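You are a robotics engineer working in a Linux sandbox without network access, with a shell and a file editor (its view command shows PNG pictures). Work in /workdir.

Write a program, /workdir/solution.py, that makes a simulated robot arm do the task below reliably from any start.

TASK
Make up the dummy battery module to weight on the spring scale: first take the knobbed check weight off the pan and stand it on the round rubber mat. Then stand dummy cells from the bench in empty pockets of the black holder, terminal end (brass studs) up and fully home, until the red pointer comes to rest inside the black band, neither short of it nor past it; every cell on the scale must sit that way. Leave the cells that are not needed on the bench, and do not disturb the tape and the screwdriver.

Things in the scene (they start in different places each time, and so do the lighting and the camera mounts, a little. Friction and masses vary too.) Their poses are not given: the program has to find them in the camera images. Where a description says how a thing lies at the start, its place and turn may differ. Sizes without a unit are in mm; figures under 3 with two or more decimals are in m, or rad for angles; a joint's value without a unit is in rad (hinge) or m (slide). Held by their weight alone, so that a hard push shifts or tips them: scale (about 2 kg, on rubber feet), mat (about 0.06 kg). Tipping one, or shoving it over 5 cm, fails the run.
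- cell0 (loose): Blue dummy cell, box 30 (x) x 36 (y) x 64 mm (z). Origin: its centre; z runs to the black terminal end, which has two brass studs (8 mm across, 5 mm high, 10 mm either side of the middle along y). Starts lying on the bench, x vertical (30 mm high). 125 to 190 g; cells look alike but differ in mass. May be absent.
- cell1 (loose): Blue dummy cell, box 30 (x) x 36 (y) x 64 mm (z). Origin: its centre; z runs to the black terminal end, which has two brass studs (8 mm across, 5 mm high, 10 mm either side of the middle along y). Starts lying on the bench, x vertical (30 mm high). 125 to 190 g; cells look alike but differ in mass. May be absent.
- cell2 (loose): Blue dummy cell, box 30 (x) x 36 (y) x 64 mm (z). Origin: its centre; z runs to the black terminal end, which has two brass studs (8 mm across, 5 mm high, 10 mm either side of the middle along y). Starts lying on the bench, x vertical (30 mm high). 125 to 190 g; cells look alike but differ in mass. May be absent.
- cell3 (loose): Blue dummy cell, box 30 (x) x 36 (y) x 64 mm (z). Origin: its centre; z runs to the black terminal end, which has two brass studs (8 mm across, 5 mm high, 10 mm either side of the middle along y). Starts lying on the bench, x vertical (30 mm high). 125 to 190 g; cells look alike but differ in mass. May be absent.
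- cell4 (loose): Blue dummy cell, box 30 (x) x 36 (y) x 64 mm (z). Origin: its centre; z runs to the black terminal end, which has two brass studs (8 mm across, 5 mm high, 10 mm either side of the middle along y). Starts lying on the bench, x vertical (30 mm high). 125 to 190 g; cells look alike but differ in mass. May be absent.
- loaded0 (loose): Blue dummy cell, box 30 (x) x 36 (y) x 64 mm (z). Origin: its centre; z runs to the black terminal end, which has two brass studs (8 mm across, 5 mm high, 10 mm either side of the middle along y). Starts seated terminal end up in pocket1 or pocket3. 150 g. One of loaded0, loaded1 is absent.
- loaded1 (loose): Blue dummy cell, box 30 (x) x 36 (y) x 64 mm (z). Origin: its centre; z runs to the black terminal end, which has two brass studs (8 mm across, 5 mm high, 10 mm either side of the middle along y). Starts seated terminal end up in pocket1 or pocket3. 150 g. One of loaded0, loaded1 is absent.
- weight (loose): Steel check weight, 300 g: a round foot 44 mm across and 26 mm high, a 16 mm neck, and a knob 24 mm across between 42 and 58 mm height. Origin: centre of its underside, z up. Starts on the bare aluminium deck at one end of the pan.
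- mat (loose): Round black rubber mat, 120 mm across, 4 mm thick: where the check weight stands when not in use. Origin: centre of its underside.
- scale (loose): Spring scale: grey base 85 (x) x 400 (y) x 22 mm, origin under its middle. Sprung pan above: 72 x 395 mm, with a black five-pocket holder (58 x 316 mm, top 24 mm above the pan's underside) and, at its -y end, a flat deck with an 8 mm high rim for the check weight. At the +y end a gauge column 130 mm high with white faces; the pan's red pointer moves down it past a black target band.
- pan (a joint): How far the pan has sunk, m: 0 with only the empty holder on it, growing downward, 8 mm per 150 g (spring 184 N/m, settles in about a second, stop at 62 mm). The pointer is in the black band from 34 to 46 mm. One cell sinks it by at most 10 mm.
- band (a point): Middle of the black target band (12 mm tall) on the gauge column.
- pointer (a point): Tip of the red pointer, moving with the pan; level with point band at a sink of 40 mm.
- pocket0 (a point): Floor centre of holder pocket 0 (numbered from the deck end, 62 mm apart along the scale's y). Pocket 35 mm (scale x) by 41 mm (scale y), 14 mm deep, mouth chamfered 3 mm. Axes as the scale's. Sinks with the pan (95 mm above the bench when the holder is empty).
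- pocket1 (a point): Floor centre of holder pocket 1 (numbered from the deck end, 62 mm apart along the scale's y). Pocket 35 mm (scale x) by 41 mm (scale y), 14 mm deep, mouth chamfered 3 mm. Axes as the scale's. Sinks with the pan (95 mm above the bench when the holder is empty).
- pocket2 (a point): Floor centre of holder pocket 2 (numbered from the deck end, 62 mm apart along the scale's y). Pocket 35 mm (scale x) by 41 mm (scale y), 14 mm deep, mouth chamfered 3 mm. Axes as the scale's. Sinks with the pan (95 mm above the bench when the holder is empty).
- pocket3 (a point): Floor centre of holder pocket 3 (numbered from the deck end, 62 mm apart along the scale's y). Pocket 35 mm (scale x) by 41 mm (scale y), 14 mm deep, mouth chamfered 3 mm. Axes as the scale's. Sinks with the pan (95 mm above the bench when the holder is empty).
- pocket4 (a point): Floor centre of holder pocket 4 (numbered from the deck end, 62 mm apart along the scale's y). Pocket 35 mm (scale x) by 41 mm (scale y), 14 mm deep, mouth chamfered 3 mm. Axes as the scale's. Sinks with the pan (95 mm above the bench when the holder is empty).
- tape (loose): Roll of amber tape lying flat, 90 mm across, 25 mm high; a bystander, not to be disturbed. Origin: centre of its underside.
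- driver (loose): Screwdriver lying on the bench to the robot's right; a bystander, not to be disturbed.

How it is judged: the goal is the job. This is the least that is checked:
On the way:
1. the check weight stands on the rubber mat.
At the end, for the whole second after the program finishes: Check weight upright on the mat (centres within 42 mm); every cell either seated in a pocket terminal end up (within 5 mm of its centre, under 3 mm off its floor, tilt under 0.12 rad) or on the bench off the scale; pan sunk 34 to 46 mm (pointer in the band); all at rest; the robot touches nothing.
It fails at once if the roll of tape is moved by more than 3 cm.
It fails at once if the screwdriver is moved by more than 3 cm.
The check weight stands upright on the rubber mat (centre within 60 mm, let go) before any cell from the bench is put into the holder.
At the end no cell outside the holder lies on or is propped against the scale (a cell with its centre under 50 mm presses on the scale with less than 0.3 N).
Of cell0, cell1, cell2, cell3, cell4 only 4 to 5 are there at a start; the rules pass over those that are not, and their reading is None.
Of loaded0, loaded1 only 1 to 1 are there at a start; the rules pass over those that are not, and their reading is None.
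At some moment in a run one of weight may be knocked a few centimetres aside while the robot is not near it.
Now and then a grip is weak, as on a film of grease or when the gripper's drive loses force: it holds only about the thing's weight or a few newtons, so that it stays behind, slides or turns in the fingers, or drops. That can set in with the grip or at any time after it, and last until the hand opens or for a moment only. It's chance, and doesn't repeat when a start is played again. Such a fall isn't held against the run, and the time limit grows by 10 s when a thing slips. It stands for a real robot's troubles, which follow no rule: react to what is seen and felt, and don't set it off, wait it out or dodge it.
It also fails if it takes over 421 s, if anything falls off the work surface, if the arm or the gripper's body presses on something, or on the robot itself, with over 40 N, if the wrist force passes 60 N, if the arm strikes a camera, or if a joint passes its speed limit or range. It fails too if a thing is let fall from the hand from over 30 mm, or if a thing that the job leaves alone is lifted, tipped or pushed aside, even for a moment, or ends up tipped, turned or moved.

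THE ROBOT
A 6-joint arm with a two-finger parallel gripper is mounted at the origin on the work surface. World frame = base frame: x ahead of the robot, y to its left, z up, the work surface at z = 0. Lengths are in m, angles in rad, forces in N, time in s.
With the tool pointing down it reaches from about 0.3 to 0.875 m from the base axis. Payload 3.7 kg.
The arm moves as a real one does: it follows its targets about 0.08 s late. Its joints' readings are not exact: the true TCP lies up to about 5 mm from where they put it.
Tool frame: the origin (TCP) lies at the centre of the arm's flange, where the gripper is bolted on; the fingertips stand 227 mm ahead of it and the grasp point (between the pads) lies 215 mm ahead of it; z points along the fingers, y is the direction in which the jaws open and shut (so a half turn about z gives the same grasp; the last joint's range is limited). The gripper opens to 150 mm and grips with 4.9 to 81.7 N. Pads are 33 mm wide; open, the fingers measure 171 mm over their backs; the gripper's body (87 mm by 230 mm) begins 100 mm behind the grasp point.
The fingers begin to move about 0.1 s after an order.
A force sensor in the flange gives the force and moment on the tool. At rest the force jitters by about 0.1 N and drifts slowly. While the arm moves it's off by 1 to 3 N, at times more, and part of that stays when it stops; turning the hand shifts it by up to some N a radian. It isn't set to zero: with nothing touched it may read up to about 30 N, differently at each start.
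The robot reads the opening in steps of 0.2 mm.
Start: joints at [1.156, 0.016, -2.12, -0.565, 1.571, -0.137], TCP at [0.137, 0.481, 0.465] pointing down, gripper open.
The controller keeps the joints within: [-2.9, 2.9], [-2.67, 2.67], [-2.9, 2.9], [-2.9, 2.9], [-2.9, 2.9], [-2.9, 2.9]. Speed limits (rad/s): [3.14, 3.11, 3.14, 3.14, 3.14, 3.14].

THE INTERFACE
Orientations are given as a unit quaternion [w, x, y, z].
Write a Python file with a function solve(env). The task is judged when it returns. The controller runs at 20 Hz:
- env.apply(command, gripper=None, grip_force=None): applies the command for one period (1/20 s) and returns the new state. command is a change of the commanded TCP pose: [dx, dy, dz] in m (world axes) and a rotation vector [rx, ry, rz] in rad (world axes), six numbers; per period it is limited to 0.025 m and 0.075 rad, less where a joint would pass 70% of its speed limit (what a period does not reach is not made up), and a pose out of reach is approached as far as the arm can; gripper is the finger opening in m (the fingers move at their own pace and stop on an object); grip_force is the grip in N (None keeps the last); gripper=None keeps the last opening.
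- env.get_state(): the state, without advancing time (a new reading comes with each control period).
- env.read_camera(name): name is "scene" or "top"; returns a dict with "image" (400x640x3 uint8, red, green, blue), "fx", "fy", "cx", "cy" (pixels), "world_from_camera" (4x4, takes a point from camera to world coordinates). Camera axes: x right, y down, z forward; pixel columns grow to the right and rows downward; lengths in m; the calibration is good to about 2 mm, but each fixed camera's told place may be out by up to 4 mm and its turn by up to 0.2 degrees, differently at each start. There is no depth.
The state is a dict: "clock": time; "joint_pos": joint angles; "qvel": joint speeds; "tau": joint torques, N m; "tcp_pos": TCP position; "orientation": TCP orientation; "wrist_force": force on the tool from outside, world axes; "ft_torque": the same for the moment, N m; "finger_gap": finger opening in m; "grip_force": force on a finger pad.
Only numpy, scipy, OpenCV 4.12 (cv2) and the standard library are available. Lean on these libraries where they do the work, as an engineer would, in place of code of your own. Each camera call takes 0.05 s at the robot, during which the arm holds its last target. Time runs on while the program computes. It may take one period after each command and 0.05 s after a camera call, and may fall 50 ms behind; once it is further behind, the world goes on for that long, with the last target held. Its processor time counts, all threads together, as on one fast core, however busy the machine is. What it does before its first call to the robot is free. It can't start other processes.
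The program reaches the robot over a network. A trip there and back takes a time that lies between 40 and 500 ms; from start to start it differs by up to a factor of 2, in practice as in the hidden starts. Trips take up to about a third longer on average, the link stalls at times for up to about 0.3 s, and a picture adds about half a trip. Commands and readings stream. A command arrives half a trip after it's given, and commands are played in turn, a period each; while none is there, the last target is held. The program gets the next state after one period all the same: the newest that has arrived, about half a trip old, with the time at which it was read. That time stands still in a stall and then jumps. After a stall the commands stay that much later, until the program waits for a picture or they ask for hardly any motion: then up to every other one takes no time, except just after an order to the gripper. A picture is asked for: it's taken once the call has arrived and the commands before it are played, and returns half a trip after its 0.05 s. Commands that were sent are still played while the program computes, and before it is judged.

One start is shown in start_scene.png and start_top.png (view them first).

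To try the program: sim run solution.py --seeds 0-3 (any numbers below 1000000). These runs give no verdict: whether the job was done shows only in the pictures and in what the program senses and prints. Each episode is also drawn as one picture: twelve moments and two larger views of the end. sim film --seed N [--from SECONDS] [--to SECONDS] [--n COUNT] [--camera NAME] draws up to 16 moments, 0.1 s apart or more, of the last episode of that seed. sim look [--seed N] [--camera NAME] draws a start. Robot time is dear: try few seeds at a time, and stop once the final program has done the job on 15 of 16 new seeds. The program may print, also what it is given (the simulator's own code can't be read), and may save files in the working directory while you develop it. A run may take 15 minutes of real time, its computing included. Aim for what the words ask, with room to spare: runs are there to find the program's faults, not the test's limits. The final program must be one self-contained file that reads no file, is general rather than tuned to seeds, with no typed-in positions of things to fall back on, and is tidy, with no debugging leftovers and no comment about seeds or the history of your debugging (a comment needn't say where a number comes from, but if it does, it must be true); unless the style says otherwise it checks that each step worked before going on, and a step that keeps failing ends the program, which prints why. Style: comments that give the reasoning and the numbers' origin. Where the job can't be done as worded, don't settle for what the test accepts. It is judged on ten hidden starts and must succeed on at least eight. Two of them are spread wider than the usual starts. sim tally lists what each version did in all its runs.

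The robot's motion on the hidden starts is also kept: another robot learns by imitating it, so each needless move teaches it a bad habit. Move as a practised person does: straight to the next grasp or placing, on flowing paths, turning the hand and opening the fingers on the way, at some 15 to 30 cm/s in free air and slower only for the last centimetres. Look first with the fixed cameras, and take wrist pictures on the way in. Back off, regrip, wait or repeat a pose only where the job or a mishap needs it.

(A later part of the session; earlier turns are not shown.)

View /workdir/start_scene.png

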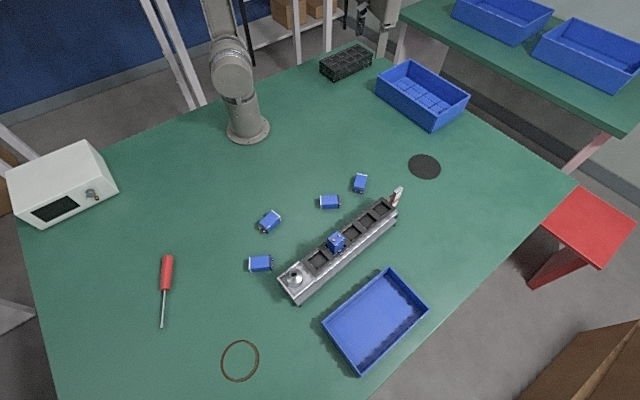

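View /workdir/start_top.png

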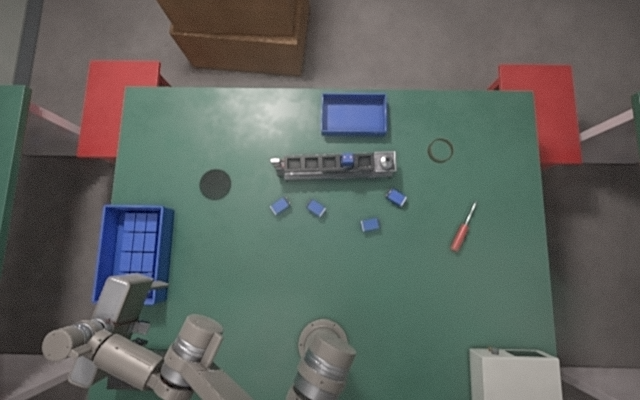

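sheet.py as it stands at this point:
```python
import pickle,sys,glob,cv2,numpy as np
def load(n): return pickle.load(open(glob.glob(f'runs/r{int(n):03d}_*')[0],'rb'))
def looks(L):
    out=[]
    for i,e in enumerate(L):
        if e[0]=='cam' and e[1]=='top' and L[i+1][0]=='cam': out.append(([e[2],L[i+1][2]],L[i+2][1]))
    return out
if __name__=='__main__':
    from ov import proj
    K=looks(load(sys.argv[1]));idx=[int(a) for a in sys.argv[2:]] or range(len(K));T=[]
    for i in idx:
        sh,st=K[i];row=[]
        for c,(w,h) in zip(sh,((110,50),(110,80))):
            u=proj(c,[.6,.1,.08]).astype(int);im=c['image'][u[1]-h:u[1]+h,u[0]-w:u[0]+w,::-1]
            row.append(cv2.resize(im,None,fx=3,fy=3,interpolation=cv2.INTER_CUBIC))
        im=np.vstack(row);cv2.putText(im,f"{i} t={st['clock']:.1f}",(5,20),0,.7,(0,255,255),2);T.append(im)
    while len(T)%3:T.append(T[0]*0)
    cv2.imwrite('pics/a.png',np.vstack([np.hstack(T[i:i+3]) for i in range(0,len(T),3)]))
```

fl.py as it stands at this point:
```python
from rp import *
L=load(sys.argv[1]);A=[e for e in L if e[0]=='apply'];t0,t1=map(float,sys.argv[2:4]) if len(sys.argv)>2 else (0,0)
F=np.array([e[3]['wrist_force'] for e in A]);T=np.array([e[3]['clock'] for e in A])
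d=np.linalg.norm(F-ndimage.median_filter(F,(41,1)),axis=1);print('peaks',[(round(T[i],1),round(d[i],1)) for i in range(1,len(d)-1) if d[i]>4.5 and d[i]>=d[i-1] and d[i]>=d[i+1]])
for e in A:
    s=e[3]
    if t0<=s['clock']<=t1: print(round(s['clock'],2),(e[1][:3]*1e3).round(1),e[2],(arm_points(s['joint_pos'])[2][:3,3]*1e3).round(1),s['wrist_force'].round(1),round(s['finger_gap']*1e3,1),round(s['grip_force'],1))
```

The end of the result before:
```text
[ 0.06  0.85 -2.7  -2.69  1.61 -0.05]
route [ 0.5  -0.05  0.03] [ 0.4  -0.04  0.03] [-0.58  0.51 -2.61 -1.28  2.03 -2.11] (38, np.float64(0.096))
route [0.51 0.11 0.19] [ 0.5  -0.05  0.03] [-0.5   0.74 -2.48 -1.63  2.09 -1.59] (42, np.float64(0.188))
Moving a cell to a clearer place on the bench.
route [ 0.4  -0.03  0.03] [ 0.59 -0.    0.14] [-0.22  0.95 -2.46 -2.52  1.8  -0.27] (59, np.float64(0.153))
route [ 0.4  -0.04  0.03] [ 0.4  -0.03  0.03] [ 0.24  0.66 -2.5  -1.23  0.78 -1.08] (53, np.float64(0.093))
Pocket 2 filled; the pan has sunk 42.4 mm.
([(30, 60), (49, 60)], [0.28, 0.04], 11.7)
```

```bash
cd /workdir; cat > calib_tail.py <<'E'

_ns=Job.next_step
def _press(job):
    r,sc=job.robot,job.scene
    R=(sc.scale@job.planner.outward())[:3,:3]@pointing(0,np.radians(38))
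    def at(s):
        h=pose(place(sc.scale,(0,DECK_Y,0.2)),R);tips=place(h,finger_points(0.004));low=tips[tips[:,2].argmin()]
        return shifted(h,np.r_[(h[:2,3]-low[:2])*.5,DECK_Z-s-low[2]])
    r.follow(route(r.hand,at(sc.sink-.02),0.05,sc.obstacles(),arrive=0.04*UP),0.004)
    keep=sc.sink,dict(sc.seated);out=[]
    for s in (.016,.024,.031,.036,.041,.046):
        if s<keep[0]+.006 and s<.046: continue
        r.follow(timed_path(r.hand,[(at(s),.05)]));r.wait(8)
        v=sc.look();sc.sink=s;Scene._rp(sc,v);out.append((round(s*1e3),round((sc.sink-s)*1e3,2),round((r.read_hand()[2,3]-r.hand[2,3])*1e3,2)))
        r.env.log.append(('press',s))
    print('PRESS',len(sc.seated),[tuple(map(float,o)) for o in out]);sc.sink,sc.seated=keep
    r.follow(timed_path(r.hand,[(at(sc.sink-.01),.06),(at(sc.sink-.07),.2)]));r.wait(10)
_n=[0]
def next_step(job):
    out=_ns(job)
    if out and len(job.scene.seated)!=_n[0] and len(job.scene.seated)<5 and job.scene.weight_on_mat():
        _n[0]=len(job.scene.seated);_press(job)
    return out
Job.next_step=next_step
E
(cat solution.py; echo "Scene._rp=Scene.read_pan"; cat devtail.py calib_tail.py) > calib.py; sim run calib.py --seeds 4-6 | grep -v "held_cell\|check_weight\|is_seated"
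```

```text
seed 4: ran (120.71 s, 1.56 s of it while the program computed)
  peaks (forces smoothed over 0.04 s; joint_speed as a share of its limit): {'wrist_N': 7.04, 'joint_speed': 0.48}
  printed:
         read_pan (8.8, [-0.1, -0.1], np.float64(0.061))
    PRESS 1 [(16.0, -2.93, 0.78), (24.0, -3.15, 0.79), (31.0, -2.55, 0.87), (36.0, -2.89, 0.74), (41.0, -3.63, 1.45), (46.0, -3.79, 1.55)]
         read_pan (15.1, [0.2, 0.2, 0.1, 0.3], np.float64(0.074))
    Pocket 2 filled; the pan has sunk 15.1 mm.
    PRESS 2 [(24.0, -2.7, 0.85), (31.0, -1.94, 0.73), (36.0, -2.48, 0.86), (41.0, -2.06, 0.66), (46.0, -2.51, 0.86)]
         read_pan (24.1, [-0.0, 0.4, -0.3, 0.0], np.float64(0.08))
    Pocket 1 filled; the pan has sunk 24.1 mm.
    PRESS 3 [(31.0, -1.56, 0.8), (36.0, -1.82, 0.82), (41.0, -1.85, 0.79), (46.0, -2.11, 0.82)]
         read_pan (34.0, [-0.1, 0.3, -0.3, -0.1], np.float64(0.08))
    Pocket 4 filled; the pan has sunk 34.0 mm.
    PRESS 4 [(41.0, -2.43, 0.82), (46.0, -2.2, 0.85)]
    Moving a cell to a clearer place on the bench.
         read_pan (42.2, [-0.1, 0.3, 0.6, -0.1], np.float64(0.095))
    Pocket 0 filled; the pan has sunk 42.2 mm.
    Done: the check weight is on the mat, and 5 cells sink the pan 42.2 mm (band: 34 to 46 mm).
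    runs/r004_30743.pkl
seed 5: ran (160.4 s, 4.54 s of it while the program computed)
  peaks (forces smoothed over 0.04 s; joint_speed as a share of its limit): {'wrist_N': 7.76, 'joint_speed': 0.48}
  printed:
         read_pan (7.9, [-0.1, -0.1], np.float64(0.077))
    PRESS 1 [(16.0, -2.45, 0.82), (24.0, -3.21, 0.78), (31.0, -1.91, 0.77), (36.0, -3.07, 0.76), (41.0, -3.24, 1.22), (46.0, -3.12, 1.4)]
    Mishap: the load slipped from the fingers.
         read_pan (8.3, [-0.0, 0.0], np.float64(0.094))
         read_pan (8.1, [-0.1, -0.0], np.float64(0.077))
    Mishap: the load slipped from the fingers.
         read_pan (7.4, [-0.0, 0.1], np.float64(0.097))
         read_pan (8.1, [-0.1, -0.0], np.float64(0.078))
         read_pan (7.9, [-0.1, -0.1], np.float64(0.077))
         read_pan (17.5, [-0.2, 0.3, 1.2, -0.9], np.float64(0.107))
    Pocket 4 filled; the pan has sunk 17.5 mm.
    PRESS 2 [(24.0, -3.75, 0.77), (31.0, -2.76, 0.76), (36.0, -4.2, 0.8), (41.0, -3.75, 0.74), (46.0, -3.36, 0.81)]
    Moving a cell to a clearer place on the bench.
         read_pan (26.4, [0.1, 0.6, 0.1, 1.0], np.float64(0.096))
    Pocket 3 filled; the pan has sunk 26.4 mm.
    PRESS 3 [(36.0, -3.47, 0.84), (41.0, -2.69, 0.74), (46.0, -2.95, 0.87)]
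    Moving a cell to a clearer place on the bench.
         read_pan (34.6, [0.1, 0.3, 0.4, 0.3], np.float64(0.089))
    Pocket 2 filled; the pan has sunk 34.6 mm.
    PRESS 4 [(41.0, -3.58, 0.78), (46.0, -3.15, 0.84)]
    Moving a cell to a clearer place on the bench.
         read_pan (41.8, [0.1, 0.6, 0.1, 0.1], np.float64(0.092))
    Pocket 0 filled; the pan has sunk 41.8 mm.
    Done: the check weight is on the mat, and 5 cells sink the pan 41.8 mm (band: 34 to 46 mm).
    runs/r005_31570.pkl
seed 6: stopped at 14.14 s: the force at the wrist passed 60 N (14.14 s, 0.56 s of it while the program computed)
  peaks (forces smoothed over 0.04 s; joint_speed as a share of its limit): {'wrist_N': 60.49, 'joint_speed': 0.25}
  printed:
         read_pan (7.8, [0.0, -0.2], np.float64(0.064))
seed 4 drawn, picture: /workdir/pics/film_20_4.png
seed 5 drawn, picture: /workdir/pics/film_20_5.png
seed 6 drawn, picture: /workdir/pics/film_20_6.png
3 run
```

```bash
cd /workdir; sim film --seed 6 --from 12.4 --to 14.14 --n 8; python3 sheet.py 5 8 9 10; python3 fl.py 5 38 47 | awk 'NR%2==0' | cut -c1-120 | head -70
```

View /workdir/pics/film_20_6.png

View /workdir/pics/a.png

```text
picture: /workdir/pics/part_0_6.png
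38.02 [-7.6 -7.4  2.4] {} [ 349.7 -317.   210.2] [ 3.5 -3.5 -1.7] 0.5 0.0
38.12 [-7.8 -7.2  2.3] {} [ 335.8 -324.8  213.4] [ 2.9 -4.9 -1.3] 0.5 0.0
38.2 [-8.  -7.1  2.2] {} [ 325.4 -330.7  215.9] [ 2.8 -4.5 -2. ] 0.5 0.0
38.33 [-8.3 -6.9  2. ] {} [ 307.2 -341.   220.3] [ 5.6 -5.3 -2.5] 0.5 0.0
38.42 [-8.5 -6.7  1.9] {} [ 295.9 -347.4  223. ] [ 5.  -5.6 -2.7] 0.5 0.0
38.53 [-8.6 -6.4  1.8] {} [ 280.2 -356.4  226.7] [ 3.1 -6.3 -1.9] 0.5 0.0
38.63 [-7.3 -5.1  1.4] {} [ 266.8 -364.   229.9] [ 4.  -6.3 -1.4] 0.5 0.0
38.73 [-4.1 -2.7  0.8] {} [ 254.6 -370.9  232.8] [ 3.9 -7.  -0.9] 0.5 0.0
38.79 [-1.1 -0.7  0.2] {} [ 245.7 -375.9  234.9] [ 3.1 -5.9 -1.3] 0.5 0.0
38.92 [-0. -0.  0.] {} [ 228.1 -385.9  239.1] [ 3.9 -7.  -1.4] 0.5 0.0
39.01 [0. 0. 0.] {} [ 217.2 -392.1  241.7] [ 3.6 -6.4 -0.5] 0.5 0.0
41.93 [ 0.1  0.2 -0. ] {'gripper': 0.08} [ 184.  -410.9  250.6] [ 3.1 -7.7 -0.5] 60.0 0.0
42.06 [ 1.5  2.7 -0.4] {} [ 184.  -410.9  250.6] [ 3.  -7.5 -0.5] 60.0 0.0
42.17 [ 3.9  7.5 -1.1] {} [ 184.  -410.9  250.6] [ 3.  -7.6 -0.5] 60.0 0.0
42.3 [ 5.6 11.4 -1.8] {} [ 184.  -410.9  250.6] [ 3.3 -7.5 -0.8] 60.0 0.0
42.39 [ 6.  12.5 -2. ] {} [ 184.  -410.9  250.9] [ 3.1 -8.  -0.6] 61.9 0.0
42.48 [ 6.  12.5 -2.1] {} [ 185.5 -408.   250.6] [ 1.9 -9.2 -1.2] 74.5 0.0
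42.58 [ 6.  12.5 -2.1] {} [ 191.4 -396.2  248.3] [ 2.  -8.3 -0.8] 79.3 0.0
42.64 [ 6.  12.5 -2.1] {} [ 197.1 -385.   246.4] [ 3.  -8.8 -0.9] 79.8 0.0
42.7 [ 6.  12.5 -2.1] {} [ 203.6 -371.6  244.2] [ 3.2 -6.4 -1.3] 80.0 0.0
42.89 [ 6.  12.4 -2.1] {} [ 226.9 -323.5  236.6] [ 3.6 -7.8 -1. ] 80.0 0.0
42.98 [ 6.  12.4 -2. ] {} [ 238.  -300.6  232.9] [ 2.9 -6.5 -1.2] 80.0 0.0
43.08 [ 6.  12.4 -2. ] {} [ 249.3 -277.3  229.1] [ 3.  -7.1 -0.8] 80.0 0.0
43.14 [ 6.  12.4 -2. ] {} [ 256.2 -263.3  226.9] [ 2.1 -7.4 -0.5] 80.0 0.0
43.2 [ 6.  12.4 -2. ] {} [ 263.1 -248.9  224.5] [ 3.7 -7.3 -1.5] 80.0 0.0
43.39 [ 6.  12.4 -2. ] {} [ 286.1 -201.1  216.7] [ 3.4 -7.2 -1.7] 80.0 0.0
43.49 [ 6.  12.4 -2. ] {} [ 298.1 -176.3  212.7] [ 3.1 -7.  -1.1] 80.0 0.0
43.55 [ 6.  12.5 -2. ] {} [ 305.2 -161.9  210.7] [ 4.  -6.7 -1.3] 80.0 0.0
43.68 [ 6.  12.5 -2. ] {} [ 321.3 -128.8  205.8] [ 3.7 -8.3 -1.2] 80.0 0.0
43.77 [ 6.  12.5 -2. ] {} [ 332.2 -106.   202.1] [ 3.4 -6.4 -0.5] 80.0 0.0
43.82 [ 6.  12.5 -2. ] {} [337.2 -95.6 200.4] [ 3.  -5.6 -0.7] 80.0 0.0
43.98 [ 6.  12.5 -2. ] {} [356.3 -53.8 193.1] [ 3.7 -7.3 -0.3] 80.0 0.0
44.07 [ 6.  12.5 -2. ] {} [366.1 -33.  189.7] [ 3.2 -6.8 -0.7] 80.0 0.0
44.17 [ 6.  12.5 -2. ] {} [379.1  -6.1 185.5] [ 2.1 -6.4 -0.1] 80.0 0.0
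44.27 [ 6.  12.5 -2. ] {} [391.   18.8 181.5] [ 2.9 -7.   0.2] 80.0 0.0
44.39 [ 6.  12.5 -2. ] {} [405.   47.9 176.9] [ 2.6 -6.6 -1.8] 80.0 0.0
44.45 [ 6.  12.5 -2. ] {} [412.   62.4 174.6] [ 2.2 -6.  -1.8] 80.0 0.0
44.57 [ 6.  12.5 -2. ] {} [425.9  91.5 169.9] [ 3.6 -6.4 -1.1] 80.0 0.0
44.66 [ 6.  12.5 -2. ] {} [436.9 114.4 166.2] [ 3.2 -6.1 -1.6] 80.0 0.0
44.76 [ 6.  12.5 -2. ] {} [448.9 139.3 162.2] [ 4.7 -5.  -1.4] 80.0 0.0
44.89 [ 6.  12.5 -2. ] {} [459.1 160.9 158.3] [ 1.5 -7.4 -0.4] 80.0 0.0
44.99 [ 6.  12.5 -2. ] {} [471.1 184.4 155.4] [ 2.4 -5.4 -1.1] 80.0 0.0
45.07 [ 6.  12.5 -2. ] {} [480.9 203.5 152.7] [ 1.6 -5.3 -1.5] 80.0 0.0
45.16 [ 5.9 12.3 -2.2] {} [491.9 226.6 148.8] [ 2.6 -5.9 -0.8] 80.0 0.0
45.26 [ 4.6 10.  -3.3] {} [503.8 251.7 144.6] [ 1.9 -5.8 -1.2] 80.0 0.0
45.39 [ 2.4  5.3 -5.6] {} [519.9 285.1 139.3] [ 3.1 -5.1  0.5] 80.0 0.0
45.48 [ 0.6  1.3 -7.5] {} [531.  308.  135.6] [ 4.2 -4.8 -0.2] 80.0 0.0
45.58 [-0.   0.  -7.5] {} [543.  333.1 131.6] [ 3.  -4.9 -1.2] 80.0 0.0
45.66 [-0.  -0.  -5.7] {} [551.9 351.5 128.4] [ 2.4 -5.7 -0.6] 80.0 0.0
45.7 [-0.  -0.  -3.7] {} [556.5 361.1 126.4] [ 3.2 -6.2 -1.8] 80.0 0.0
45.88 [-0.  -0.  -2.4] {} [568.1 386.9 110.3] [ 3.3 -4.   0.6] 80.0 0.0
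45.99 [-0.  -0.  -1.5] {} [569.4 390.1  93. ] [ 2.8 -4.7 -0.9] 80.0 0.0
46.09 [-0.  -0.  -0.5] {} [569.  389.9  78.1] [ 2.  -4.4 -0.8] 80.0 0.0
46.18 [-0. -0. -0.] {} [568.6 389.7  67.3] [ 2.9 -4.6 -0.8] 80.0 0.0
46.28 [0. 0. 0.] {} [568.7 389.7  59.7] [ 2.  -5.1 -0.9] 80.0 0.0
46.38 [0. 0. 0.] {} [569.  389.9  55.5] [ 1.8 -5.7 -0.8] 80.0 0.0
46.48 [0. 0. 0.] {} [569.2 389.9  52.4] [ 2.5 -5.6 -1.1] 80.0 0.0
46.6 [0. 0. 0.] {} [569.3 389.6  51.2] [ 2.6 -5.2 -1.3] 80.0 0.0
46.66 [0. 0. 0.] {} [569.4 389.6  51.1] [ 2.1 -5.3 -1.2] 78.1 0.0
46.73 [0. 0. 0.] {} [569.5 389.5  51.2] [ 2.2 -5.6 -1.1] 67.8 0.0
46.85 [0. 0. 0.] {} [569.5 389.5  51.1] [ 2.2 -5.3 -1.1] 47.8 0.0
46.96 [0. 0. 0.] {} [569.4 389.6  51. ] [ 1.9 -2.9  0.1] 28.7 0.8
```

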